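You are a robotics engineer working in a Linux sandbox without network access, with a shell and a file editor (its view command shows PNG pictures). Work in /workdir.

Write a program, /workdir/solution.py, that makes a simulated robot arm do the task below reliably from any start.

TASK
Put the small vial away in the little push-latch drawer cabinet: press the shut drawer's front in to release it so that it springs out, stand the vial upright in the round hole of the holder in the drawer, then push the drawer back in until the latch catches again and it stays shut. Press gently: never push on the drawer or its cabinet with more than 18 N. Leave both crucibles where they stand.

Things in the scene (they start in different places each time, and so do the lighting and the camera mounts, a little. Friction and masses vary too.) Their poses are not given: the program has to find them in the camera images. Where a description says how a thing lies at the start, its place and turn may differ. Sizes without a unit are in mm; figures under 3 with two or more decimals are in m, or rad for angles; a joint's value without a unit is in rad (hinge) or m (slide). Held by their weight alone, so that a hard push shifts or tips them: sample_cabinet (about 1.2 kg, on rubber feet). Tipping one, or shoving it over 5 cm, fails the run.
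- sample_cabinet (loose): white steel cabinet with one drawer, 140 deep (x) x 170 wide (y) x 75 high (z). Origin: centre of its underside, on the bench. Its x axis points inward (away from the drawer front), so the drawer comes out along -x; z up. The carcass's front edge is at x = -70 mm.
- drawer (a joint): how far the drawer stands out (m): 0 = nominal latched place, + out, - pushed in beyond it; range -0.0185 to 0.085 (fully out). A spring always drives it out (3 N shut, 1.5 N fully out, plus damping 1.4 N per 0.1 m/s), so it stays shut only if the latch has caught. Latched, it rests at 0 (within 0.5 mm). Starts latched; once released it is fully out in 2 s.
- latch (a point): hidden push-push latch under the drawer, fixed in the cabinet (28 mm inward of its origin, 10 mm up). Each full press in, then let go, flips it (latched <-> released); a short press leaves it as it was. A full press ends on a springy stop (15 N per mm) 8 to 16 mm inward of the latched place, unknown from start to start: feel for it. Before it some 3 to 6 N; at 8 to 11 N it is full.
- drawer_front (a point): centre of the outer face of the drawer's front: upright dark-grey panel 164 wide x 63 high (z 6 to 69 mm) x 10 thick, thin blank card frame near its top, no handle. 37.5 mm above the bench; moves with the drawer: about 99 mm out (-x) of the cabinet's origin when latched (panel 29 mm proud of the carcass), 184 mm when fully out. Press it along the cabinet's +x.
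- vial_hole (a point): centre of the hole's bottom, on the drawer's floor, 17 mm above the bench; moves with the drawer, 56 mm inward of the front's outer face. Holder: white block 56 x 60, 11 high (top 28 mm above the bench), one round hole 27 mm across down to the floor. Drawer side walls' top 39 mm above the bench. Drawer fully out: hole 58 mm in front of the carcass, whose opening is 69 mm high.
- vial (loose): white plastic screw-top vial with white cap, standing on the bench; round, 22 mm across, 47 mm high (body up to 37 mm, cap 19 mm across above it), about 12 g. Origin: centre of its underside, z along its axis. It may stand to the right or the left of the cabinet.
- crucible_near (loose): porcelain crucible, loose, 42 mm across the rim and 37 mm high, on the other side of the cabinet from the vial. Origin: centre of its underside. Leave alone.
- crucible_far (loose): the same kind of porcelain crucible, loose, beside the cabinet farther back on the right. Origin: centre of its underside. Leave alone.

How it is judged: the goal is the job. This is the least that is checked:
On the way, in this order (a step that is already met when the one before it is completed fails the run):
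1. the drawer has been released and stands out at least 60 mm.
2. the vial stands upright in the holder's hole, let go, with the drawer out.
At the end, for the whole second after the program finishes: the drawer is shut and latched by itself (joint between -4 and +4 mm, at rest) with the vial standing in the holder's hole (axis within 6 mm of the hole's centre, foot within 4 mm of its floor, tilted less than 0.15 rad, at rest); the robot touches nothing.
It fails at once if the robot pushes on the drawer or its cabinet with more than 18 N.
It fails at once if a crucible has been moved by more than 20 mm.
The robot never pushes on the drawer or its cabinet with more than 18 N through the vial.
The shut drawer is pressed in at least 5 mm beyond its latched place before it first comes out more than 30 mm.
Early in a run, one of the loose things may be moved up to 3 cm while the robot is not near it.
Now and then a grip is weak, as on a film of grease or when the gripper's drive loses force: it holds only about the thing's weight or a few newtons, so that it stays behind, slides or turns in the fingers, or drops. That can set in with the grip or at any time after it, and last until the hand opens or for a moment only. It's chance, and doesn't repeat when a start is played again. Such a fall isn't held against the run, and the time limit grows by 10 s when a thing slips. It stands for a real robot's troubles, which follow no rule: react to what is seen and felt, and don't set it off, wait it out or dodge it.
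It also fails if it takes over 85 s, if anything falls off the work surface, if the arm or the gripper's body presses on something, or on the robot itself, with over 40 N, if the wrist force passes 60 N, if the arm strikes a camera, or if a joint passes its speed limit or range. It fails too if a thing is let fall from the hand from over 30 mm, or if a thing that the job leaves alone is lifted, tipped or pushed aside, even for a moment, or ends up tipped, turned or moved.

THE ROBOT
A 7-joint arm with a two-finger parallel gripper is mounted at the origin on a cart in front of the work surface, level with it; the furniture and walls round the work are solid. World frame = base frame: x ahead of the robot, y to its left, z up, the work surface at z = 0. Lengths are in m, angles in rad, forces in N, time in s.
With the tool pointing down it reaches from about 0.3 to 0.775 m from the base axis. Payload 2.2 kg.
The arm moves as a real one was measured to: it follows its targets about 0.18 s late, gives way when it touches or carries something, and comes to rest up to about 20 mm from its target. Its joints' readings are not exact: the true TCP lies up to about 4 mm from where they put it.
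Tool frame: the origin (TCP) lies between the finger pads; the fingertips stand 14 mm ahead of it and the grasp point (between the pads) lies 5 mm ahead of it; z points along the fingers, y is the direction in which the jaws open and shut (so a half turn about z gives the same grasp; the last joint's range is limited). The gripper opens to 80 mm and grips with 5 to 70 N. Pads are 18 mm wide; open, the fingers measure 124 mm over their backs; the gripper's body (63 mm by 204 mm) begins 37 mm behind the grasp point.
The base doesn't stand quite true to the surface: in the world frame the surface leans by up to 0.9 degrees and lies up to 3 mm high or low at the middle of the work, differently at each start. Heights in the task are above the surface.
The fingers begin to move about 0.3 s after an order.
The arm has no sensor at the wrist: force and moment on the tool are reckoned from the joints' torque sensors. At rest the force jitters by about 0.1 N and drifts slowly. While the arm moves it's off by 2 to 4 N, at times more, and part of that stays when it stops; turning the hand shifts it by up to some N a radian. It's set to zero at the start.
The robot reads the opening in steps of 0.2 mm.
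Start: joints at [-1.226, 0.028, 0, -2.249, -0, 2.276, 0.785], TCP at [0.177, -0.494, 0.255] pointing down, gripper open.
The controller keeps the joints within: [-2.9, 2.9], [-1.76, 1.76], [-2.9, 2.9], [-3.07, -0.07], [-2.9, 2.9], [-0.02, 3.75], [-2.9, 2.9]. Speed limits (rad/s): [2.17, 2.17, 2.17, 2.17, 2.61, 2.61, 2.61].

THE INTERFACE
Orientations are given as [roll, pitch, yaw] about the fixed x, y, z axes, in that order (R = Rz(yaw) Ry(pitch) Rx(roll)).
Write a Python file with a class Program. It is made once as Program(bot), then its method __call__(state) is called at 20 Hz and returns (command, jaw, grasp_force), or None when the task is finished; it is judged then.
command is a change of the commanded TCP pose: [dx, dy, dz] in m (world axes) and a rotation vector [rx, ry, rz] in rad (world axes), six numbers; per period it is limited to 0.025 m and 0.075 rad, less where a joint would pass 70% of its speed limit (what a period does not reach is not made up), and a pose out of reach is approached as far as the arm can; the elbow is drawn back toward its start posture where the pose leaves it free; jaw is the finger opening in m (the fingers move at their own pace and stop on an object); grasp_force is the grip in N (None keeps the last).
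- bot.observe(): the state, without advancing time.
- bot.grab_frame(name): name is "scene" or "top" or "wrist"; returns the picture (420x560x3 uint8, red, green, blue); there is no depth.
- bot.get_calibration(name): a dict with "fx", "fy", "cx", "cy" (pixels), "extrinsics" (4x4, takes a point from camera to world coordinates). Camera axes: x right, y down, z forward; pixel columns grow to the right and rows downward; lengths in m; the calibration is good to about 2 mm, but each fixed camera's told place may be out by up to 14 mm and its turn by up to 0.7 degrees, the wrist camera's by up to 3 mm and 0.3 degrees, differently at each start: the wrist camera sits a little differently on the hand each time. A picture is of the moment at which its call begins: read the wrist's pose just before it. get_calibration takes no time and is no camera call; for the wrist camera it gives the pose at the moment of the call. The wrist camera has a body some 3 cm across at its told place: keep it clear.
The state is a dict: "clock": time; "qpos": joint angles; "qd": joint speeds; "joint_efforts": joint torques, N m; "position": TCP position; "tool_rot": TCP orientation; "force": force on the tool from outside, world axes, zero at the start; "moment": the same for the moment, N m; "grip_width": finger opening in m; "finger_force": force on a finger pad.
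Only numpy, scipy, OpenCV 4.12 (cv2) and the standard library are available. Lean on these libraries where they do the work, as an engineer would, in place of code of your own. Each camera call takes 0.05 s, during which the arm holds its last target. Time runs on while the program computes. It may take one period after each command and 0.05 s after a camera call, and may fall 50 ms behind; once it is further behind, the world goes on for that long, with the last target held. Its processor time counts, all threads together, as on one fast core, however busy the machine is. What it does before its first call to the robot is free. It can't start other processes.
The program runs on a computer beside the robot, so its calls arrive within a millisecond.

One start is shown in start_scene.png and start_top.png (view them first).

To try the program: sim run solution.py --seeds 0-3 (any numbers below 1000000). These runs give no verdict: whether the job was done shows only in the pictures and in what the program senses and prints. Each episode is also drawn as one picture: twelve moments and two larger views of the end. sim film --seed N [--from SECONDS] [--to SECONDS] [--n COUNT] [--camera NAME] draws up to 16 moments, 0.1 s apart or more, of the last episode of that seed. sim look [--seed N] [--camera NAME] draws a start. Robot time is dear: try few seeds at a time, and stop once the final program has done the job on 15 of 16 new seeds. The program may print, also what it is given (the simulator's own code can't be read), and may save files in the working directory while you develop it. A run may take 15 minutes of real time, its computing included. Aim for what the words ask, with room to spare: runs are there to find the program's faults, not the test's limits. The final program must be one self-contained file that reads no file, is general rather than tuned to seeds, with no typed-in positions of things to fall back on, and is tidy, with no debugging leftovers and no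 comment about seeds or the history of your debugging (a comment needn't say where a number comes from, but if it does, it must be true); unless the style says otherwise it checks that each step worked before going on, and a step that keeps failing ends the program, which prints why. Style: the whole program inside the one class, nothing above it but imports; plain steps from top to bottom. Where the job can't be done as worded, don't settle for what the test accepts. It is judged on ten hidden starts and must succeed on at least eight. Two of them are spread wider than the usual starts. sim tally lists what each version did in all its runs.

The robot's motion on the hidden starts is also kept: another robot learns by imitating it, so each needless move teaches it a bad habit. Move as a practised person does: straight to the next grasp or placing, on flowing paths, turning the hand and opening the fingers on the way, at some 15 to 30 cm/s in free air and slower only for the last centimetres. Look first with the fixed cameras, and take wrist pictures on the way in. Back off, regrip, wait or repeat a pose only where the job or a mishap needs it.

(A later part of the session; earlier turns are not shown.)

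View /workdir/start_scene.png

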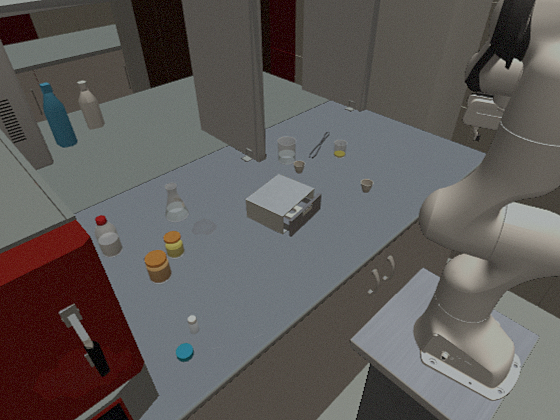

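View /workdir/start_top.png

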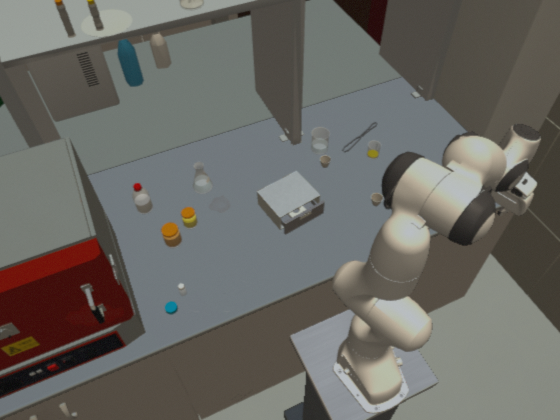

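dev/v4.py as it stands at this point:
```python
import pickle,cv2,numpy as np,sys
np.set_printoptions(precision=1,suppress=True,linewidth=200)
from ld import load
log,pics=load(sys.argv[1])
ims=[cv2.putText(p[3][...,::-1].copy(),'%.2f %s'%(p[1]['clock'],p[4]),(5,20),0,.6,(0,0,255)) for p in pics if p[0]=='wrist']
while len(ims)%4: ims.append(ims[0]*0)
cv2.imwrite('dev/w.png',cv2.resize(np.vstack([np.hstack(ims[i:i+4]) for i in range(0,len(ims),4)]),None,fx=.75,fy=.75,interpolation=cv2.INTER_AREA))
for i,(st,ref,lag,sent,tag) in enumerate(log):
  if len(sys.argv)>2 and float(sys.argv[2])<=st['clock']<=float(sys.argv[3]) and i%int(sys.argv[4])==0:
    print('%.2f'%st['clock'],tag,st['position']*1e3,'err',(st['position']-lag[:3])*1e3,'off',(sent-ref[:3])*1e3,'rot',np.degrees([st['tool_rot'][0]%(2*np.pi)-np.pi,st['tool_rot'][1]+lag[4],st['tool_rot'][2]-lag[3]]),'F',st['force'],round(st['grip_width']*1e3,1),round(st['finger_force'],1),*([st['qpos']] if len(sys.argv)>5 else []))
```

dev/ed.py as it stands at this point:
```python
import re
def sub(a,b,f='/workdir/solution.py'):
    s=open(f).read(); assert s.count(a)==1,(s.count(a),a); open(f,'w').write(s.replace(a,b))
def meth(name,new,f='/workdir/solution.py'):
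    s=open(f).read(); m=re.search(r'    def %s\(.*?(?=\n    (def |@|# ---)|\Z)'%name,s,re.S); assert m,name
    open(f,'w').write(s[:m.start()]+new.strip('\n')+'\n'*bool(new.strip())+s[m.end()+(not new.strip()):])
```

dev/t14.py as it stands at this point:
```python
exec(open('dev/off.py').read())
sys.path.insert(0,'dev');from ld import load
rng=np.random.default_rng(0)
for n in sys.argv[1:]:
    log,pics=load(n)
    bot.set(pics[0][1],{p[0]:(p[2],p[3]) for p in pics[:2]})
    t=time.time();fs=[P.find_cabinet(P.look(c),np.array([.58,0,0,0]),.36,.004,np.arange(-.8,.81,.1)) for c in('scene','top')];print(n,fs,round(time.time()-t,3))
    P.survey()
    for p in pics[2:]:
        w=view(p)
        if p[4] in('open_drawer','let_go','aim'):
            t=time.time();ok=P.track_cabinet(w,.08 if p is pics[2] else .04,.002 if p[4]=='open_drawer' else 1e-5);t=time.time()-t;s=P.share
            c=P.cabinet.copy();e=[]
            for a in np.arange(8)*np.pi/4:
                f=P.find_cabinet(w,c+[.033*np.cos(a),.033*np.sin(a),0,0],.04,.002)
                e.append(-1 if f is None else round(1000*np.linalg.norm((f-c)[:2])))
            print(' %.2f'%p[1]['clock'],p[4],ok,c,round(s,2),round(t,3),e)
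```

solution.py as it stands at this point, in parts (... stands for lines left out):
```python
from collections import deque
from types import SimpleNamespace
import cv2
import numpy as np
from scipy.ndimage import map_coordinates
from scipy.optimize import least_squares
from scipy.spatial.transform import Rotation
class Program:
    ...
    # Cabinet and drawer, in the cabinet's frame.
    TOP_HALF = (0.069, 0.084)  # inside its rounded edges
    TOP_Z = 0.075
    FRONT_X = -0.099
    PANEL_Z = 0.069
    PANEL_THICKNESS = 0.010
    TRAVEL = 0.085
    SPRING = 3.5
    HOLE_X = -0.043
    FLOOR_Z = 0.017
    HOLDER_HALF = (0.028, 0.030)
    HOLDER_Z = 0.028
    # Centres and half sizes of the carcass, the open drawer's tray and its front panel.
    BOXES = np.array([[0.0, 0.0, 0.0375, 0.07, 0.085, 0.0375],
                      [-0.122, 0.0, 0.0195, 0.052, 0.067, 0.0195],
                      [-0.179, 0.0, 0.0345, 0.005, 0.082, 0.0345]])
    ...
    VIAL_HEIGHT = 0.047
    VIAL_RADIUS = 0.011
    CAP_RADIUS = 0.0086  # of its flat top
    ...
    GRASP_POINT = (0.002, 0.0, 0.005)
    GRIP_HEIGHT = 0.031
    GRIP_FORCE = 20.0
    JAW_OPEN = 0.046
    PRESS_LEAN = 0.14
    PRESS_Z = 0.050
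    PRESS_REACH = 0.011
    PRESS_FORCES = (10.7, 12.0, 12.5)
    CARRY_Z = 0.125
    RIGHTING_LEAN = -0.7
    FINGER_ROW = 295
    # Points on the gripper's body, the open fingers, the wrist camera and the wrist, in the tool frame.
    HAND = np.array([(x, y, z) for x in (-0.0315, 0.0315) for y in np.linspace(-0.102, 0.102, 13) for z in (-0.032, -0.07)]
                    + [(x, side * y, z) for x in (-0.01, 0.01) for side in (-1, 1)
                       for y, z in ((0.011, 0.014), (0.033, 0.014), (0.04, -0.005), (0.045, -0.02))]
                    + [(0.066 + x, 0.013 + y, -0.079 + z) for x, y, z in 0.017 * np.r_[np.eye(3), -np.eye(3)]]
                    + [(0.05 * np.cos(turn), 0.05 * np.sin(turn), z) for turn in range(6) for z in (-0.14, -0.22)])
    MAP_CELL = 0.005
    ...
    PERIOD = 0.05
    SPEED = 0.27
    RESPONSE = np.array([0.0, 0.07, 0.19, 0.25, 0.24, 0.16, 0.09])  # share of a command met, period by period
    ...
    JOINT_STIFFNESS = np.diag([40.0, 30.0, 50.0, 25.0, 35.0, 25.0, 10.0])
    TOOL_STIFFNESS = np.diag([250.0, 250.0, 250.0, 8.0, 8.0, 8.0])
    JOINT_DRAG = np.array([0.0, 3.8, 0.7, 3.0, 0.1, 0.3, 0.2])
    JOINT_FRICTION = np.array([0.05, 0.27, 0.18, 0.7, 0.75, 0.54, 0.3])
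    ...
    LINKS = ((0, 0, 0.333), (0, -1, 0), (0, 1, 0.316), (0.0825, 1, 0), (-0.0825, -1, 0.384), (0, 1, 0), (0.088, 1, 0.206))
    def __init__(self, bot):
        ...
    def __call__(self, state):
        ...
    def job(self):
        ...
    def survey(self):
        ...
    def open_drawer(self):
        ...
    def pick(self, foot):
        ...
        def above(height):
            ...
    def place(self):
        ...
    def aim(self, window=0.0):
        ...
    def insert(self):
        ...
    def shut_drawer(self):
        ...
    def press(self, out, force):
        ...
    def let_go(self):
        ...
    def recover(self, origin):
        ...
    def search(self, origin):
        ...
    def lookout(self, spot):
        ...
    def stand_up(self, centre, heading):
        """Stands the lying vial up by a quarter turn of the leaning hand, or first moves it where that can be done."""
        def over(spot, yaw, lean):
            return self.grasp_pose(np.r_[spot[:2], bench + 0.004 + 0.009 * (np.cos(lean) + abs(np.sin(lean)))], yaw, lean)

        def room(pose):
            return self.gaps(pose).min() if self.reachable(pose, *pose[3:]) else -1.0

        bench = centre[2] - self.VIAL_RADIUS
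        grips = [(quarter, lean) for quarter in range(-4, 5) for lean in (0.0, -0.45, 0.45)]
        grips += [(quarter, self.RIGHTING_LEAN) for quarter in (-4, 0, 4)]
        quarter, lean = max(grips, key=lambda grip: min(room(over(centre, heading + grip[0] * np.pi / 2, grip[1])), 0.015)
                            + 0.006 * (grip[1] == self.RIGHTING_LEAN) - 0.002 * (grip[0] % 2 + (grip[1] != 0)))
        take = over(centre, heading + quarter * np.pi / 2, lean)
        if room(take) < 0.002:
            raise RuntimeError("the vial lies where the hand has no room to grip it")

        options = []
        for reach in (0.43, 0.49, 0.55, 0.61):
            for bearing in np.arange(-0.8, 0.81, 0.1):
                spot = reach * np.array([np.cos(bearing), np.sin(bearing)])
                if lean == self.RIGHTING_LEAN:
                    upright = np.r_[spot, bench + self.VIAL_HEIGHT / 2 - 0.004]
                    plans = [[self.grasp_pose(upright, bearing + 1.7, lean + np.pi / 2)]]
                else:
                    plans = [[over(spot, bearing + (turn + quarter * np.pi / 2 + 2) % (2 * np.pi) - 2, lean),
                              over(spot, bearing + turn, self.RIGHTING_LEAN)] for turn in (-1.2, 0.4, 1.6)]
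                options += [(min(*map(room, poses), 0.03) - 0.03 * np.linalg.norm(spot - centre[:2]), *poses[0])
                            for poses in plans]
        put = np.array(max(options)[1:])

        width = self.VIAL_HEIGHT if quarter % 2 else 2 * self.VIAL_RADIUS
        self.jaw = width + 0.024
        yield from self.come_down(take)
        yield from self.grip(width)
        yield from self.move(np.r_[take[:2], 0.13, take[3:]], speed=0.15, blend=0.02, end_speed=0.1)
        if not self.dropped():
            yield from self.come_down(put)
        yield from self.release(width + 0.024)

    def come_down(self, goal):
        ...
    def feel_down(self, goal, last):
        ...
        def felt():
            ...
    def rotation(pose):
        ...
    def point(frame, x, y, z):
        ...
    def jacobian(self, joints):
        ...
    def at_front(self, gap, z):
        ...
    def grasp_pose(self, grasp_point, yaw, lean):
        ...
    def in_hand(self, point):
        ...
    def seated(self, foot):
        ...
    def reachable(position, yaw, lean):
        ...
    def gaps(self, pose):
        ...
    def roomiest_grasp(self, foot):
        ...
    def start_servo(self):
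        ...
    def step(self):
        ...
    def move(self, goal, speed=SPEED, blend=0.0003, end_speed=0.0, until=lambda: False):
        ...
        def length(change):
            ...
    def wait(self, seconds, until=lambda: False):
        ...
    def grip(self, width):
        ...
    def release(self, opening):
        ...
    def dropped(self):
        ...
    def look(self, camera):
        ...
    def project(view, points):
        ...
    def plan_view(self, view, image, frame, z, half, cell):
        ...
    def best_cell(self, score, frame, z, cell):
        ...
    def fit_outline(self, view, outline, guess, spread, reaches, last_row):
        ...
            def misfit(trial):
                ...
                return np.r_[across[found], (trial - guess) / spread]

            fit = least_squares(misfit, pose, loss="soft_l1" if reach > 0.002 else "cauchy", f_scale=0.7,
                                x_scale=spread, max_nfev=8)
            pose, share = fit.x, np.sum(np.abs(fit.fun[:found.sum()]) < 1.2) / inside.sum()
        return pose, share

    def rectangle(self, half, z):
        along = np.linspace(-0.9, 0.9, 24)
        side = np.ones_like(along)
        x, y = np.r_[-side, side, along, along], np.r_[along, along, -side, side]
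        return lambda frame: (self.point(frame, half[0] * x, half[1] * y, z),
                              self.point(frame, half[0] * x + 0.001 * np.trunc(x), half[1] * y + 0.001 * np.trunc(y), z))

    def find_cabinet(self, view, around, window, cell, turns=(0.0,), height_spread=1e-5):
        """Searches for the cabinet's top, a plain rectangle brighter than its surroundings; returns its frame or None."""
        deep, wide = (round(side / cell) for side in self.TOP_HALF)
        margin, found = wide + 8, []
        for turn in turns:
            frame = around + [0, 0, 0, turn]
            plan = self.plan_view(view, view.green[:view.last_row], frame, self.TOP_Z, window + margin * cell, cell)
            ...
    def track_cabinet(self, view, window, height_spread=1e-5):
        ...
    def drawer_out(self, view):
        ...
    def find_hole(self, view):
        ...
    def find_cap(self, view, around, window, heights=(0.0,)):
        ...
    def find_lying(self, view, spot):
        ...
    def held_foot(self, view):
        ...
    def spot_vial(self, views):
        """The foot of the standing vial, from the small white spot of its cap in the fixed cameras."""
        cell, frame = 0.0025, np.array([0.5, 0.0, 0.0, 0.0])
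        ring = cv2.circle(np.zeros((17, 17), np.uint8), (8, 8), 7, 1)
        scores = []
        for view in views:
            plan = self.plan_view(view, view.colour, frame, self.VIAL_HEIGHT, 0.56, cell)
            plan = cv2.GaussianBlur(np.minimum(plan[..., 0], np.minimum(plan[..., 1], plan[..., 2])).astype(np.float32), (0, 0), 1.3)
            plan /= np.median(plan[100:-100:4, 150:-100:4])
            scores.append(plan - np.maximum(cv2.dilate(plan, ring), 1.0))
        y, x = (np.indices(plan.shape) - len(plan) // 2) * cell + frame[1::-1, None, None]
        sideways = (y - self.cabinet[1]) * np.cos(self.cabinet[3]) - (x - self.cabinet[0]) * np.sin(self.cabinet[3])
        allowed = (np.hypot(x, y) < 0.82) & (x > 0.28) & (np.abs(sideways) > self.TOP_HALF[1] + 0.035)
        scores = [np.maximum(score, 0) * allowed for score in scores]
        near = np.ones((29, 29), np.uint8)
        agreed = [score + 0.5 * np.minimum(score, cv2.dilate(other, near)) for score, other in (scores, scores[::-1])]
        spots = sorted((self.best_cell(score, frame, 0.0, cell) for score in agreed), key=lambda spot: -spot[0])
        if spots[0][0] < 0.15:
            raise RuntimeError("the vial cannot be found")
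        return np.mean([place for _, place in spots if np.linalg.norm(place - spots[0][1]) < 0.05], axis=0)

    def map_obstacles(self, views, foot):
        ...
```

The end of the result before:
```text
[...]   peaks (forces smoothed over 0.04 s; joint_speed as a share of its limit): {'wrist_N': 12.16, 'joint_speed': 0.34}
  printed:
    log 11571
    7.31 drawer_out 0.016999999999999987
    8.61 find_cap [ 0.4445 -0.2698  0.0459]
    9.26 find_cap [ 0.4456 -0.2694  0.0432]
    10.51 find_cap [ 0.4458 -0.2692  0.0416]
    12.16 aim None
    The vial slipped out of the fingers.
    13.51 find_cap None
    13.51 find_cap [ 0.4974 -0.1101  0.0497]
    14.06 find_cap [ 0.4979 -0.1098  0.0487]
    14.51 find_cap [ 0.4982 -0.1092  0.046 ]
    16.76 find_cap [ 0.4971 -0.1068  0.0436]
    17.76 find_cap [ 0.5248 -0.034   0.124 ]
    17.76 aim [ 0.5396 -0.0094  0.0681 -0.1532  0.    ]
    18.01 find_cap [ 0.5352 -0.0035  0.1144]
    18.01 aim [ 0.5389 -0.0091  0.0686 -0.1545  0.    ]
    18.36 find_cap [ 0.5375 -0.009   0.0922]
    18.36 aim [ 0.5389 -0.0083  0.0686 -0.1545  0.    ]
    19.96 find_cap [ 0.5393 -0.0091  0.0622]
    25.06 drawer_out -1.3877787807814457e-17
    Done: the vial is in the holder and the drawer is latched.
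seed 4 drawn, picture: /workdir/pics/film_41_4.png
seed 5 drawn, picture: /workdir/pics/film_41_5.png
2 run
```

```bash
cd /workdir; python3 dev/v4.py 11571 14.4 17.6 2
```

View /workdir/dev/w.png

```text
14.46 pick/move [ 493.3 -114.1  120.4] err [-1.5 -2.5 -1.4] off [ 4.9  1.6 -4.7] rot [ 0.  -0.1 -0.4] F [-1.7 -3.8  1. ] 46.1 0.0
14.61 pick/feel_down/move [ 492.7 -112.    98.4] err [-2.7 -1.5 -1.1] off [ 5.5  2.5 -0.5] rot [-0.  -0.1 -0.1] F [-1.  -2.3  0.1] 46.1 0.0
14.71 pick/feel_down/move [ 491.6 -110.4   85.5] err [-4.2 -0.6 -2.3] off [6.6 2.6 1.9] rot [-0.   0.1  0.1] F [-2.1 -4.6  0.1] 46.1 0.0
14.81 pick/feel_down/move [ 491.7 -109.3   78.2] err [-4.4  0.  -3.3] off [8.4 2.4 2.9] rot [-0.   0.2  0.3] F [-2.7 -4.5  1.7] 46.1 0.0
14.91 pick/feel_down/move [ 493.2 -108.9   76.3] err [-3.   0.2 -1.9] off [9.7 2.1 3.4] rot [-0.   0.2  0.3] F [-3.  -4.   2.4] 46.1 0.0
15.01 pick/feel_down/move [ 495.4 -109.2   77. ] err [-0.8 -0.2  1.4] off [10.4  2.1  2.7] rot [-0.1 -0.   0.4] F [-3.9 -4.   2.2] 46.1 0.0
15.11 pick/feel_down/move [ 497.  -109.6   77.3] err [ 0.9 -0.5  4.2] off [10.6  2.1  1.2] rot [-0.1 -0.1  0.3] F [-4.2 -3.7  1.8] 46.1 0.0
15.21 pick/feel_down/move [ 497.7 -109.8   75.9] err [ 1.6 -0.7  5.4] off [10.8  2.2 -0.4] rot [-0.  -0.1  0.3] F [-4.5 -3.6  2.3] 46.1 0.0
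15.31 pick/feel_down/move [ 497.9 -109.8   72.8] err [ 1.8 -0.8  4.7] off [10.6  2.3 -1.6] rot [-0.  -0.1  0.2] F [-3.6 -3.2  2.6] 46.1 0.0
15.41 pick/feel_down/move [ 497.9 -109.9   68.5] err [ 1.7 -0.8  2.9] off [10.1  2.5 -2.3] rot [-0.  -0.   0.2] F [-2.7 -3.2  1.7] 46.1 0.0
15.51 pick/feel_down/move [ 497.8 -109.8   64. ] err [ 1.6 -0.7  0.9] off [ 9.7  2.7 -2.4] rot [-0.   0.   0.1] F [-2.5 -3.4  1.5] 46.1 0.0
15.61 pick/feel_down/move [ 497.5 -109.6   60. ] err [ 1.4 -0.5 -0.6] off [ 9.3  2.8 -2.1] rot [-0.   0.1  0.1] F [-2.1 -3.2  1.1] 46.1 0.0
15.71 pick/feel_down/move [ 497.3 -109.4   56.8] err [ 1.1 -0.3 -1.3] off [ 9.1  2.8 -1.7] rot [-0.   0.1  0.1] F [-2.3 -3.9  1.5] 46.1 0.0
15.81 pick/feel_down/move [ 497.  -109.2   54.4] err [ 0.9 -0.1 -1.2] off [ 8.8  2.8 -1.4] rot [-0.   0.1  0.1] F [-1.9 -3.2  1.5] 46.1 0.0
15.91 pick/feel_down/move [ 496.9 -109.    52.4] err [ 0.7  0.1 -0.6] off [ 8.7  2.8 -1.3] rot [-0.   0.   0.1] F [-2.5 -3.1  1.7] 46.1 0.0
16.01 pick/feel_down/move [ 496.7 -108.9   50.6] err [0.5 0.2 0.1] off [ 8.5  2.7 -1.4] rot [-0.   0.   0.1] F [-3.3 -3.4  5. ] 46.1 1.9
16.11 pick/grip/wait [ 497.  -108.9   50.5] err [0.8 0.1 2.4] off [ 7.8  2.8 -0.9] rot [-0.  -0.1  0.1] F [-4.6 -3.   6.1] 46.1 2.3
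16.21 pick/grip/wait [ 497.1 -109.    50.6] err [0.9 0.1 3.1] off [ 7.5  2.8 -2. ] rot [-0.  -0.1  0.1] F [-4.5 -3.   5.6] 46.1 2.1
16.31 pick/grip/wait [ 497.1 -109.    50.6] err [0.9 0.1 1.4] off [ 7.3  2.8 -2.2] rot [-0.  -0.1  0.1] F [-4.4 -3.   5.4] 46.1 2.0
16.41 pick/grip/wait [ 497.2 -108.5   50.6] err [1.  0.6 0.1] off [ 7.   2.6 -2. ] rot [-0.  -0.1  0.1] F [-3.7 -1.1  4.3] 43.8 1.5
16.51 pick/grip/wait [ 497.5 -106.7   50.5] err [1.4 2.4 0. ] off [ 6.6  1.7 -2. ] rot [ 0.1 -0.1  0.1] F [-1.7 -4.   1.2] 35.2 0.0
16.61 pick/grip/wait [ 497.3 -106.6   50.1] err [ 1.2  2.4 -0.3] off [ 6.3  1.1 -2. ] rot [ 0.1 -0.   0.1] F [-1.3 -4.   1.3] 25.4 0.0
16.71 pick/grip/wait [ 497.2 -106.6   49.8] err [ 1.   2.5 -0.6] off [ 6.   0.4 -1.7] rot [ 0.1 -0.   0.1] F [-1.5 -3.7  1.9] 18.2 20.0
16.86 place/move [ 497.2 -106.7   49.8] err [ 1.   2.4 -0.8] off [-0.6  1.1  7.1] rot [ 0.1 -0.   0. ] F [-1.6 -3.7  2.5] 18.2 20.0
16.96 place/move [ 497.2 -106.9   49.9] err [ 1.   2.2 -2. ] off [-6.3  1.8 12.2] rot [ 0.1 -0.   0. ] F [-1.8 -3.6  1.1] 18.2 20.0
17.06 place/move [ 497.3 -107.3   52.5] err [ 1.1  1.8 -4.6] off [-6.8  1.7 13.8] rot [ 0.1  0.1 -0. ] F [-2.6 -4.  -1.7] 18.2 20.0
17.16 place/move [ 498.  -108.1   63.6] err [ 1.9  1.  -6.1] off [-5.4  1.4 12.2] rot [ 0.1  0.2 -0.1] F [-1.7 -3.6 -1.6] 18.2 20.0
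17.26 place/move [ 499.7 -108.5   83.2] err [ 3.2 -0.2 -4.4] off [-2.   0.7  9.8] rot [ 0.2  0.2 -0.3] F [-0.7 -2.1 -2.4] 18.2 20.0
17.36 place/move [ 502.  -107.5  105.3] err [ 3.7 -3.6  0.3] off [3.4 0.3 6.5] rot [ 0.2  0.1 -0.6] F [-1.5 -3.1 -0.7] 18.2 20.0
17.46 place/move [504.9 -99.8 122.6] err [ 2.2 -6.6  4.5] off [5.5 0.9 0.5] rot [ 0.2 -0.1 -0.8] F [-2.2 -5.7 -0.9] 18.2 20.0
17.56 place/move [510.7 -82.6 131.6] err [ 0.8 -6.5  5.8] off [ 5.1  2.1 -0.2] rot [ 0.2 -0.1 -0.6] F [-1.9 -7.   0.1] 18.2 20.0
```

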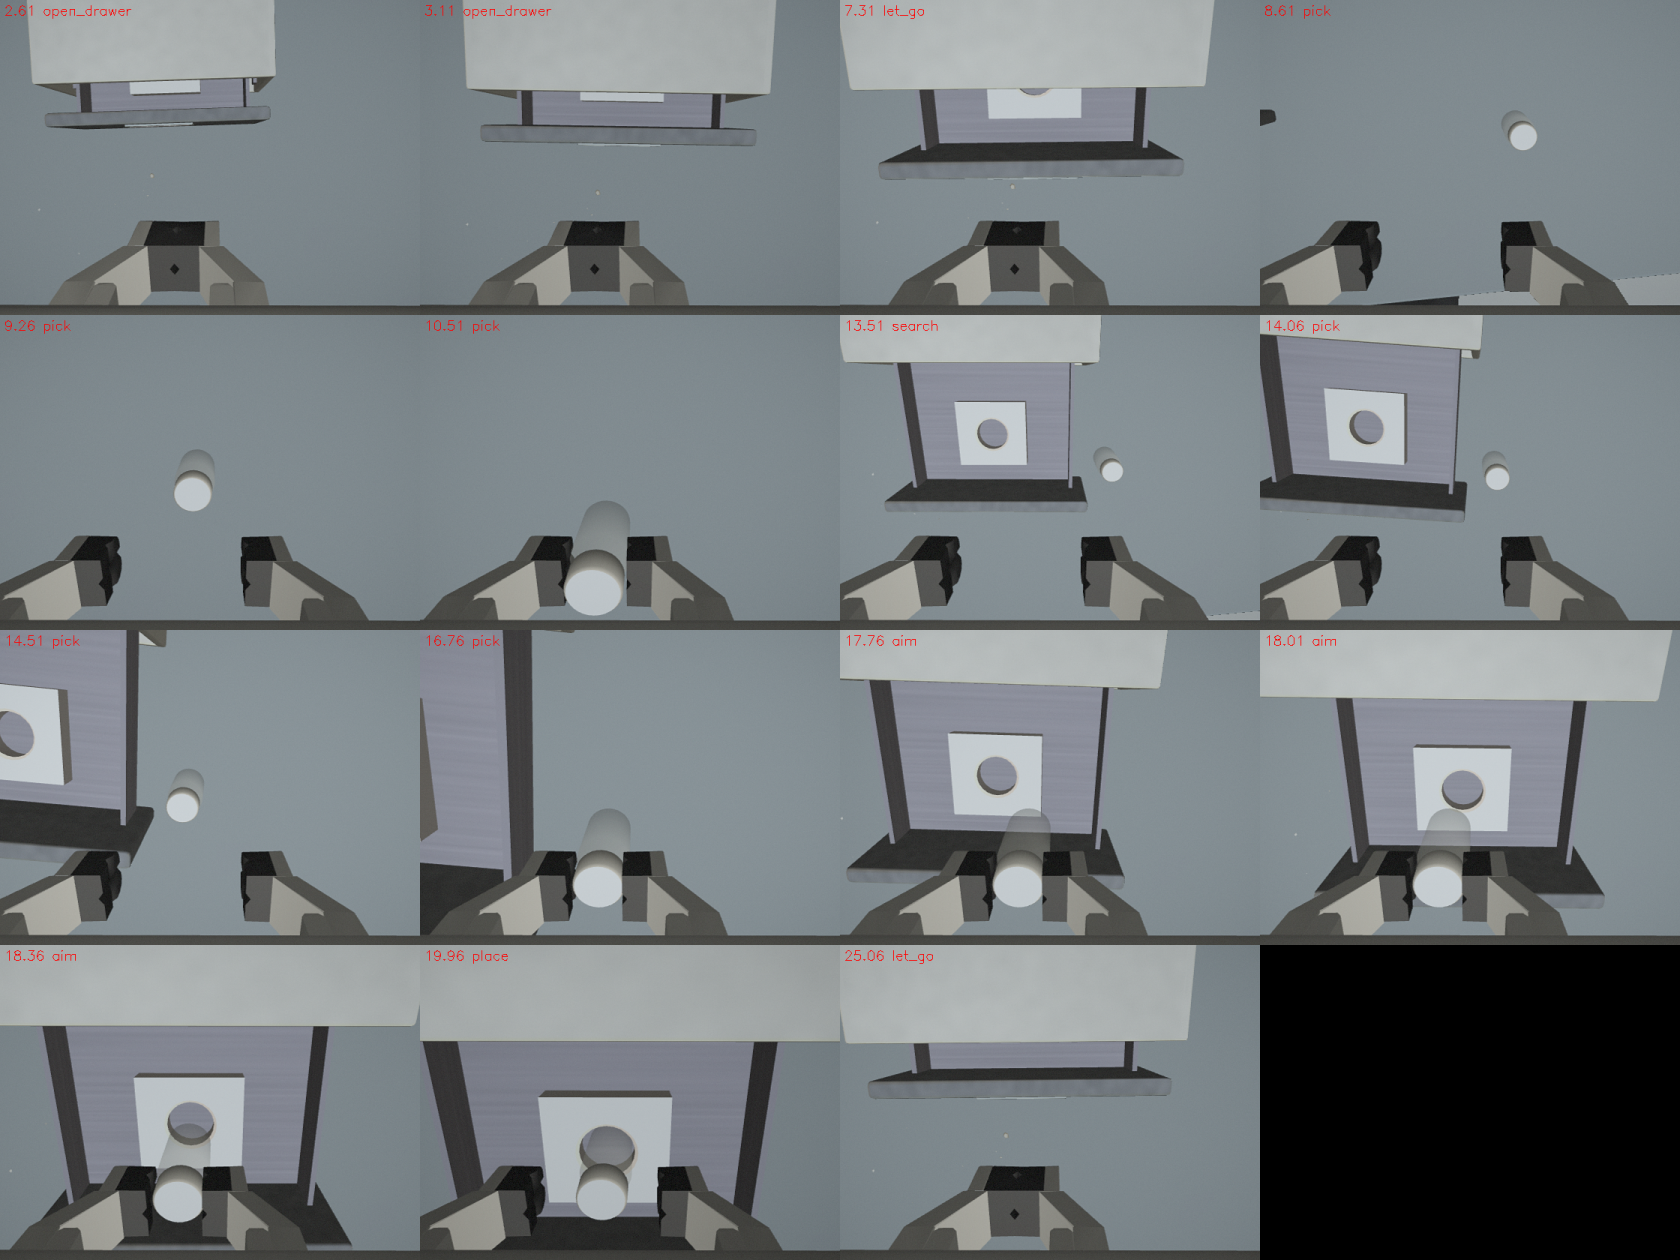

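```bash
cd /workdir; sim --help | head -30; awk 'length>120{print FILENAME":"NR": "length": "$0}' solution.py; python3 -m pyflakes solution.py 2>&1 | head; for c in $(grep -oP '^    \K[A-Z_]+(?= =)' solution.py) $(grep -oP 'def \K\w+' solution.py); do n=$(grep -cw $c solution.py); [ $n -lt 2 ] && echo unused $c; done; sed -n 82,285p solution.py
```

```text
usage: sim [-h] {run,look,film,tally} ...

positional arguments:
  {run,look,film,tally}

options:
  -h, --help            show this help message and exit
solution.py:51: 123:     HAND = np.array([(x, y, z) for x in (-0.0315, 0.0315) for y in np.linspace(-0.102, 0.102, 13) for z in (-0.032, -0.07)]
solution.py:67: 122:     LINKS = ((0, 0, 0.333), (0, -1, 0), (0, 1, 0.316), (0.0825, 1, 0), (-0.0825, -1, 0.384), (0, 1, 0), (0.088, 1, 0.206))
solution.py:267: 121:             speed = min(np.interp(depth, [-0.01, 0.003], [0.04, 0.015]), np.interp(push, [5, 7, 9], [0.04, 0.015, 0.01]))
solution.py:327: 122:             return self.grasp_pose(np.r_[spot[:2], bench + 0.004 + 0.009 * (np.cos(lean) + abs(np.sin(lean)))], yaw, lean)
solution.py:335: 122:         quarter, lean = max(grips, key=lambda grip: min(room(over(centre, heading + grip[0] * np.pi / 2, grip[1])), 0.015)
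solution.py:590: 121:                               self.point(frame, half[0] * x + 0.001 * np.trunc(x), half[1] * y + 0.001 * np.trunc(y), z))
solution.py:593: 122:         """Searches for the cabinet's top, a plain rectangle brighter than its surroundings; returns its frame or None."""
solution.py:608: 124:             away = np.abs(np.linspace(-2, 2, len(score), dtype=np.float32))  # settles ties where the sides are out of sight
solution.py:684: 128:             best, place = self.best_cell(cv2.matchTemplate(plan, template, cv2.TM_CCOEFF_NORMED), frame, self.VIAL_RADIUS, cell)
solution.py:707: 133:             plan = cv2.GaussianBlur(np.minimum(plan[..., 0], np.minimum(plan[..., 1], plan[..., 2])).astype(np.float32), (0, 0), 1.3)
solution.py:726: 130:             high, flat = (cv2.blur(self.plan_view(view, view.colour, frame, z, 0.7, self.MAP_CELL), (2, 2)) for z in (0.06, 0.02))
solution.py:736: 121:         corners = self.point(self.cabinet, np.array([-0.16, -0.16, 0.12, 0.12]), np.array([-0.12, 0.13, 0.13, -0.12]), 0)
solution.py:740: 121:         masks = [cv2.morphologyEx(tall * keep, cv2.MORPH_OPEN, np.ones((size, size))) for size in (17, 5)] + [low * keep]
unused __init__
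unused __call__
    # ------------------------------------------------------------------ the job

    def job(self):
        self.start_servo()
        foot = self.survey()
        yield from self.open_drawer()
        for _ in range(4):
            if (yield from self.pick(foot)) and (yield from self.place()):
                break
            foot = yield from self.recover(foot)
            if self.seated(foot):
                break
        else:
            raise RuntimeError("the vial could not be put into the holder")
        yield from self.shut_drawer()
        print("Done: the vial is in the holder and the drawer is latched.")

    def survey(self):
        """Finds the cabinet, the vial and the obstacles round them with the fixed cameras."""
        views = [self.look("scene"), self.look("top")]
        bench = np.array([0.58, 0.0, 0.0, 0.0])
        frames = [self.find_cabinet(view, bench, 0.36, 0.004, np.arange(-0.8, 0.81, 0.1)) for view in views]
        frames = [frame for frame in frames if frame is not None]
        if not frames:
            raise RuntimeError("the cabinet cannot be found")
        self.cabinet = np.mean(frames, axis=0)
        foot = self.spot_vial(views)
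        self.map_obstacles(views, foot)
        return foot

    def open_drawer(self):
        for height in (0.18, 0.28):
            lookout = np.r_[self.at_front(0.026, height)[:4], 2 * self.PRESS_LEAN]
            yield from self.move(lookout, blend=0.008, end_speed=0.03)
            if self.track_cabinet(self.look("wrist"), 0.08, 0.002):
                break
        else:
            raise RuntimeError("the wrist camera does not see the cabinet")
        yield from self.move(self.at_front(0.024, 0.10), speed=0.2, blend=0.015, end_speed=0.2)
        self.track_cabinet(self.look("wrist"), 0.04, 0.001)
        # If the cabinet has just been moved, the hand follows it before it sinks below the panel's top.
        yield from self.move(self.at_front(0.024, 0.10), speed=0.2, blend=0.015, end_speed=0.2)
        for force in self.PRESS_FORCES:
            yield from self.press(0.0, force)
            if (yield from self.let_go()) > 0.006:
                return
            print("The drawer is still latched.")
        raise RuntimeError("the drawer does not come out")

    def pick(self, foot):
        """Grips the standing vial from above; False if it is not in the hand afterwards."""
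        yaw, lean = self.roomiest_grasp(foot)
        self.jaw = self.JAW_OPEN

        def above(height):
            return self.grasp_pose(foot + [0, 0, self.GRIP_HEIGHT + height], yaw, lean)

        tight = self.gaps(above(0.0))[0] < 0.012
        for height, window, speed in ((0.105, 0.075, self.SPEED), (0.045 if tight else 0.028, 0.025, 0.15)):
            yield from self.move(above(height), speed=speed, blend=0.008, end_speed=0.1)
            cap = self.find_cap(self.look("wrist"), foot + [0, 0, self.VIAL_HEIGHT], window)
            if cap is None:
                print("The vial is not where it was expected.")
                return False
            foot = cap - [0, 0, self.VIAL_HEIGHT]
        if tight:
            yield from self.feel_down(above(0.0), 0.04)
        else:
            yield from self.move(above(0.0), speed=0.12)
            yield from self.wait(0.8, until=lambda: np.linalg.norm(self.state["position"] - self.target[:3]) < 0.009)
        yield from self.grip(2 * self.VIAL_RADIUS)
        if self.dropped():
            print("The fingers missed the vial.")
            return False
        held = self.find_cap(self.look("wrist"), cap, 0.01)
        self.gripped_cap = self.in_hand(cap) * [1, 0, 1] if held is None else self.in_hand(held)
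        return True

    def place(self):
        """Carries the vial to the holder and stands it in the hole; False if it does not end up there."""
        for _ in range(3):
            lifted = np.r_[self.target[:2], self.CARRY_Z, self.target[3:]]
            yield from self.move(lifted, speed=0.2, blend=0.04, end_speed=0.2, until=self.dropped)
            yield from self.move(np.r_[self.hole[:2], self.CARRY_Z, self.cabinet[3], self.target[4]],
                                 blend=0.01, end_speed=0.04, until=self.dropped)
            if (yield from self.insert()):
                break
            if self.dropped():
                print("The vial slipped out of the fingers.")
                return False
            print("The vial did not go into the hole.")
        else:
            raise RuntimeError("the vial does not go into the hole")

        yield from self.release(self.JAW_OPEN)
        clear, stands = self.target + [0, 0, 0.062, 0, 0], False
        for left in (0.04, 0.012):
            yield from self.move(clear, speed=0.18, blend=left, end_speed=0.1)
            if not stands:
                cap = self.find_cap(self.look("wrist"), self.hole + [0, 0, self.VIAL_HEIGHT], 0.008)
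                stands = cap is not None and self.seated(cap - [0, 0, self.VIAL_HEIGHT])
        if not stands:
            print("The vial does not stand in the hole.")
        return stands

    def aim(self, window=0.0):
        """The hand pose that seats the vial, from one picture of both the hole and the held vial; None without both."""
        if self.dropped():
            return None
        view = self.look("wrist")
        self.track_cabinet(view, window)
        if not self.find_hole(view):
            return None
        return np.r_[self.hole - self.rotation(self.target).apply(self.held_foot(view)), self.target[3:]]

    def insert(self):
        """Lowers the vial into the hole, holding back above the rim until it is centred; False if it does not go in."""
        for window, height, speed in ((0.04, 0.042, 0.12), (0.0, 0.021, 0.07)):
            if (goal := self.aim(window)) is None:
                return False
            yield from self.move(goal + [0, 0, height, 0, 0], speed=speed, blend=0.003, end_speed=speed / 2,
                                 until=self.dropped)

        rim = self.HOLDER_Z - self.FLOOR_Z
        free = deque([self.state["force"][2]], maxlen=4)
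        aimed = False
        for period in range(80):
            if not aimed and self.state["position"][2] - goal[2] < rim + 0.02:
                goal, aimed = self.aim(), True
            if goal is None or self.dropped():
                return False
            offset = self.state["position"] - goal[:3]
            if offset[2] > rim + 0.004:
                free.append(self.state["force"][2])
            if offset[2] < 0.002 or self.state["force"][2] - np.mean(free) > 4.5:
                break
            centred = np.linalg.norm(offset[:2]) < 0.0012 + 0.00007 * period or offset[2] < rim
            lowest = goal[2] + (0.0 if centred else rim + 0.005)
            self.velocity = 8.0 * (goal - self.target)
            self.velocity[2] = np.clip(7.0 * (lowest - self.target[2]), -0.035, 0.0)
            yield from self.step()
        return self.state["position"][2] - goal[2] < rim / 2

    def shut_drawer(self):
        out = self.TRAVEL
        self.jaw = 0.0
        yield from self.move(self.at_front(out + 0.022, 0.113), speed=0.22, blend=0.012, end_speed=0.12)
        for force in self.PRESS_FORCES:
            yield from self.press(out, force)
            if abs((yield from self.let_go())) < 0.004:
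                yield from self.move(self.target + [0, 0, 0.01, 0, 0])
                yield from self.wait(0.2)
                return
            print("The latch did not catch.")
            yield from self.move(self.at_front(out + 0.022, 0.113), speed=0.15)
        raise RuntimeError("the drawer does not stay shut")

    def press(self, out, force):
        """Comes down before the drawer, which stands `out`, and pushes it in until its stop resists with `force`."""
        inward = np.array([np.cos(self.cabinet[3]), np.sin(self.cabinet[3]), 0.0])
        yield from self.move(self.at_front(out + 0.022, self.PRESS_Z), speed=0.16, blend=0.012, end_speed=0.05)
        if out > 0:
            yield from self.move(self.at_front(out - 0.004, self.PRESS_Z), speed=0.07, blend=0.004, end_speed=0.07)
            yield from self.move(self.at_front(0.012, self.PRESS_Z), speed=0.12, blend=0.004, end_speed=0.03)

        # The force reading drifts, so it is zeroed on the last stretch, where only the drawer's spring may act.
        spring = self.SPRING * inward * (out > 0)
        zeros = deque([self.state["force"] + spring], maxlen=4)
        met = out > 0
        for _ in range(160):
            front = self.at_front(0.0, self.PRESS_Z)
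            depth = (self.state["position"] - front[:3]) @ inward
            touching = self.state["finger_force"] > 0.6
            if not met and (touching or depth > 0):  # the latched front is where it is first felt
                self.cabinet[:3] += depth * inward
                met, depth = touching, 0.0
            self.pressing = self.pressing or depth > -0.003
            if not self.pressing:
                zeros.append(self.state["force"] + spring)
            felt = np.mean(zeros, axis=0) - self.state["force"]
            push = (felt @ inward + 2 * self.state["finger_force"]) / 2  # by the joints and by the two pads
            if push > force or np.linalg.norm(felt) > force + 3.0 or depth > 0.023:
                return
            aside = np.r_[-0.002 * felt, 0, 0] if self.pressing else 6.0 * (front - self.target)
            aside[:3] -= inward * (aside[:3] @ inward)
            speed = min(np.interp(depth, [-0.01, 0.003], [0.04, 0.015]), np.interp(push, [5, 7, 9], [0.04, 0.015, 0.01]))
            self.velocity = np.r_[speed * inward, 0, 0] + aside
            yield from self.step()

    def let_go(self):
        """Draws back and up from the drawer's front; returns how far the drawer then stands out."""
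        yield from self.move(self.at_front(0.022, self.PRESS_Z + 0.006), speed=0.14, blend=0.012, end_speed=0.14)
        self.pressing = False
        for height in (0.16, 0.19, 0.22):
            yield from self.move(np.r_[self.at_front(0.012, height)[:4], 0.04], speed=0.2, blend=0.008, end_speed=0.1)
            view = self.look("wrist")
            if self.track_cabinet(view, 0.04) and (out := self.drawer_out(view)) is not None:
                return out
        raise RuntimeError("the wrist camera does not see the drawer")

    # ------------------------------------------------------------------ after a slip

    def recover(self, origin):
        """Finds the lost vial, stands it up if it lies on the bench, and returns its foot."""
```

```bash
cd /workdir; cat > dev/e11.py <<'E'
from ed import *
sub('''    HAND = np.array([(x, y, z) for x in (-0.0315, 0.0315) for y in np.linspace(-0.102, 0.102, 13) for z in (-0.032, -0.07)]
''','''    HAND = np.array([(x, y, z) for x in (-0.0315, 0.0315) for y in np.linspace(-0.102, 0.102, 13)
                     for z in (-0.032, -0.07)]
''')
sub("(0.0825, 1, 0), (-0.0825, -1, 0.384), (0, 1, 0)","(0.0825, 1, 0),\n             (-0.0825, -1, 0.384), (0, 1, 0)")
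sub("[0.04, 0.015]), np.interp(push","[0.04, 0.015]),\n                        np.interp(push")
sub('''            return self.grasp_pose(np.r_[spot[:2], bench + 0.004 + 0.009 * (np.cos(lean) + abs(np.sin(lean)))], yaw, lean)
''','''            height = 0.004 + 0.009 * (np.cos(lean) + abs(np.sin(lean)))
            return self.grasp_pose(np.r_[spot[:2], bench + height], yaw, lean)
''')
sub('''        bench = centre[2] - self.VIAL_RADIUS
''','''        def merit(grip):
            quarter, lean = grip
            return (min(room(over(centre, heading + quarter * np.pi / 2, lean)), 0.015)
                    + 0.006 * (lean == self.RIGHTING_LEAN) - 0.002 * (quarter % 2 + (lean != 0)))

        bench = centre[2] - self.VIAL_RADIUS
''')
sub('''max(grips, key=lambda grip: min(room(over(centre, heading + grip[0] * np.pi / 2, grip[1])), 0.015)
                            + 0.006 * (grip[1] == self.RIGHTING_LEAN) - 0.002 * (grip[0] % 2 + (grip[1] != 0)))''','max(grips, key=merit)')
meth('rectangle','''
    def rectangle(self, half, z):
        """The outline of a level rectangle about a frame's origin, for fit_outline."""
        along = np.linspace(-0.9, 0.9, 24)
        side = np.ones_like(along)
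        x, y = np.r_[-side, side, along, along], np.r_[along, along, -side, side]
        return lambda frame: [self.point(frame, half[0] * x + out * np.trunc(x), half[1] * y + out * np.trunc(y), z)
                              for out in (0.0, 0.001)]
''')
sub("Searches for the cabinet's top, a plain rectangle brighter than its surroundings; returns its frame or None.","The cabinet's frame, from its top, a plain rectangle brighter than its surroundings; None if not seen.")
sub("            away = np.abs(np.linspace(-2, 2, len(score), dtype=np.float32))  # settles ties where the sides are out of sight\n",
"            # Where the sides are out of sight, the nearest place wins.\n            away = np.abs(np.linspace(-2, 2, len(score), dtype=np.float32))\n")
sub("            best, place = self.best_cell(cv2.matchTemplate(plan, template, cv2.TM_CCOEFF_NORMED), frame, self.VIAL_RADIUS, cell)\n",
"            likeness = cv2.matchTemplate(plan, template, cv2.TM_CCOEFF_NORMED)\n            best, place = self.best_cell(likeness, frame, self.VIAL_RADIUS, cell)\n")
sub('''            plan = self.plan_view(view, view.colour, frame, self.VIAL_HEIGHT, 0.56, cell)
            plan = cv2.GaussianBlur(np.minimum(plan[..., 0], np.minimum(plan[..., 1], plan[..., 2])).astype(np.float32), (0, 0), 1.3)
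''','''            red, green, blue = cv2.split(self.plan_view(view, view.colour, frame, self.VIAL_HEIGHT, 0.56, cell))
            plan = cv2.GaussianBlur(np.minimum(red, np.minimum(green, blue)).astype(np.float32), (0, 0), 1.3)
''')
sub("0.7, self.MAP_CELL), (2, 2)) for z in (0.06, 0.02))","0.7, self.MAP_CELL), (2, 2))\n                          for z in (0.06, 0.02))")
sub("self.point(self.cabinet, np.array([-0.16, -0.16, 0.12, 0.12]), np.array([-0.12, 0.13, 0.13, -0.12]), 0)","self.point(self.cabinet, *np.array([[-0.16, -0.16, 0.12, 0.12], [-0.12, 0.13, 0.13, -0.12]]), 0)")
sub("for size in (17, 5)] + [low * keep]\n","for size in (17, 5)]\n        masks.append(low * keep)\n")
sub("    def open_drawer(self):\n",'    def open_drawer(self):\n        """Sights the cabinet on the way down to the drawer\'s front and presses that until the drawer comes out."""\n')
sub("    def shut_drawer(self):\n",'    def shut_drawer(self):\n        """Pushes the open drawer in until the latch holds it."""\n')
sub("    SPRING = 3.5\n","    SPRING = 3.5  # force on the nearly shut drawer while it moves in\n")
sub("    FINGER_ROW = 295\n","    FINGER_ROW = 295  # wrist pictures show the fingers below this row\n")
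E
cd dev; python3 e11.py; cd ..; awk 'length>120{print NR": "length}' solution.py; python3 dev/t14.py 12996 | head -4; sim run solution.py --seeds 100-105
```

```text
12996 [array([ 0.6045, -0.1038,  0.    , -0.229 ]), array([ 0.5942, -0.1015, -0.    , -0.2226])] 0.046
 2.25 open_drawer True [ 0.605  -0.1079  0.0008 -0.2347] 1.0 0.008 [0, 0, 0, 0, 0, 0, 0, 0]
 2.75 open_drawer True [ 0.6041 -0.1066  0.0001 -0.2339] 1.0 0.008 [0, 0, 0, 0, 0, 0, 0, 0]
 7.00 let_go True [ 0.5904 -0.0983  0.0001 -0.2344] 1.0 0.007 [0, 0, 0, 0, 0, 0, 0, 0]
seed 100: ran (22.97 s, 0.07 s of it while the program computed)
  peaks (forces smoothed over 0.04 s; joint_speed as a share of its limit): {'wrist_N': 11.22, 'joint_speed': 0.31}
  printed:
    Done: the vial is in the holder and the drawer is latched.
seed 101: ran (22.37 s, 0.07 s of it while the program computed)
  peaks (forces smoothed over 0.04 s; joint_speed as a share of its limit): {'wrist_N': 11.46, 'joint_speed': 0.35}
  printed:
    Done: the vial is in the holder and the drawer is latched.
seed 102: ran (22.46 s, 0.06 s of it while the program computed)
  peaks (forces smoothed over 0.04 s; joint_speed as a share of its limit): {'wrist_N': 12.67, 'joint_speed': 0.58}
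  printed:
    Done: the vial is in the holder and the drawer is latched.
seed 103: ran (24.26 s, 0.06 s of it while the program computed)
  peaks (forces smoothed over 0.04 s; joint_speed as a share of its limit): {'wrist_N': 13.23, 'joint_speed': 0.34}
  printed:
    Done: the vial is in the holder and the drawer is latched.
seed 104: ran (22.7 s)
  peaks (forces smoothed over 0.04 s; joint_speed as a share of its limit): {'wrist_N': 11.03, 'joint_speed': 0.32}
  printed:
    Done: the vial is in the holder and the drawer is latched.
seed 105: ran (21.55 s)
  peaks (forces smoothed over 0.04 s; joint_speed as a share of its limit): {'wrist_N': 11.36, 'joint_speed': 0.34}
  printed:
    Done: the vial is in the holder and the drawer is latched.
seed 100 drawn, picture: /workdir/pics/film_47_100.png
seed 101 drawn, picture: /workdir/pics/film_47_101.png
seed 102 drawn, picture: /workdir/pics/film_47_102.png
seed 103 drawn, picture: /workdir/pics/film_47_103.png
seed 104 drawn, picture: /workdir/pics/film_47_104.png
seed 105 drawn, picture: /workdir/pics/film_47_105.png
6 run
```

```bash
cd /workdir; cat > dev/chk.py <<'E'
import sys,subprocess,glob,cv2,numpy as np,os
rows=[]
for a in sys.argv[1:]:
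    s,T=a.split(':');T=float(T)
    o=subprocess.run(f'sim film --seed {s} --from {T-7.5:.1f} --to {T-6.3:.1f} --n 3 --camera wrist',shell=True,capture_output=True,text=True).stdout
    im=cv2.imread(o.split('picture:')[1].strip());
    f=cv2.imread(max(glob.glob(f'pics/film_*_{s}.png'),key=os.path.getmtime))
    im=cv2.resize(im,(im.shape[1]*225//im.shape[0],225))[:,:900]
    r=np.hstack([im,cv2.resize(f[675:],(600,225))]);cv2.putText(r,s,(5,215),0,.8,(0,0,255),2);rows.append(r)
cv2.imwrite('dev/z.png',np.vstack(rows))
E
python3 dev/chk.py 100:22.97 101:22.37 102:22.46 103:24.26 104:22.7 105:21.55
```

View /workdir/dev/z.png

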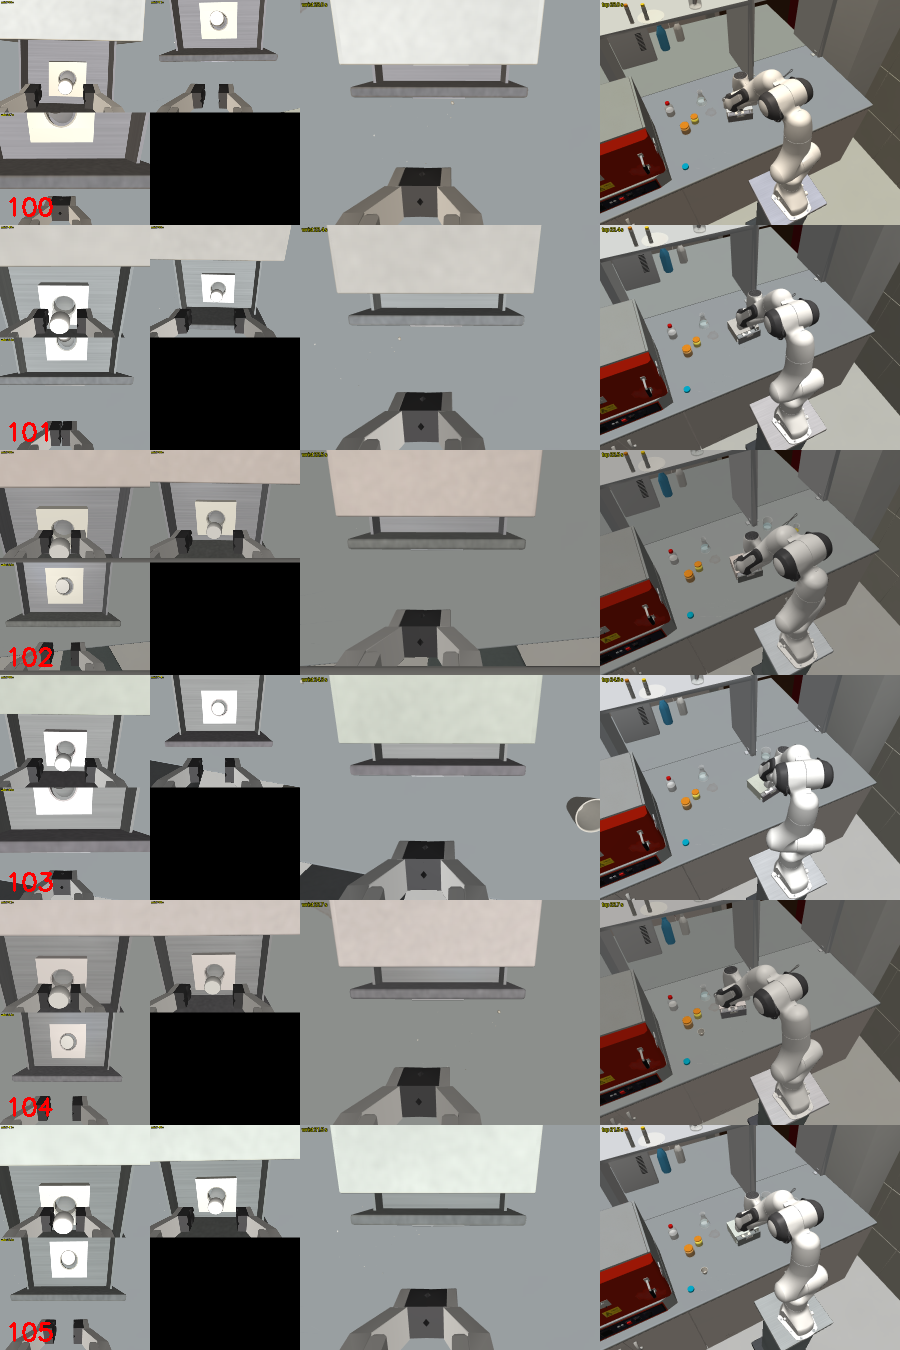

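```bash
cd /workdir; sim run solution.py --seeds 106-110 | grep -v drawn
```

```text
seed 106: ran (27.26 s, 0.06 s of it while the program computed)
  peaks (forces smoothed over 0.04 s; joint_speed as a share of its limit): {'wrist_N': 11.17, 'joint_speed': 0.32}
  printed:
    The vial slipped out of the fingers.
    Done: the vial is in the holder and the drawer is latched.
seed 107: ran (21.36 s, 0.06 s of it while the program computed)
  peaks (forces smoothed over 0.04 s; joint_speed as a share of its limit): {'wrist_N': 11.34, 'joint_speed': 0.4}
  printed:
    Done: the vial is in the holder and the drawer is latched.
seed 108: ran (24.02 s, 0.07 s of it while the program computed)
  peaks (forces smoothed over 0.04 s; joint_speed as a share of its limit): {'wrist_N': 12.27, 'joint_speed': 0.34}
  printed:
    Done: the vial is in the holder and the drawer is latched.
seed 109: ran (22.47 s, 0.07 s of it while the program computed)
  peaks (forces smoothed over 0.04 s; joint_speed as a share of its limit): {'wrist_N': 11.57, 'joint_speed': 0.35}
  printed:
    Done: the vial is in the holder and the drawer is latched.
seed 110: ran (26.1 s)
  peaks (forces smoothed over 0.04 s; joint_speed as a share of its limit): {'wrist_N': 10.93, 'joint_speed': 0.41}
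  printed:
    The vial slipped out of the fingers.
    Done: the vial is in the holder and the drawer is latched.
5 run
```

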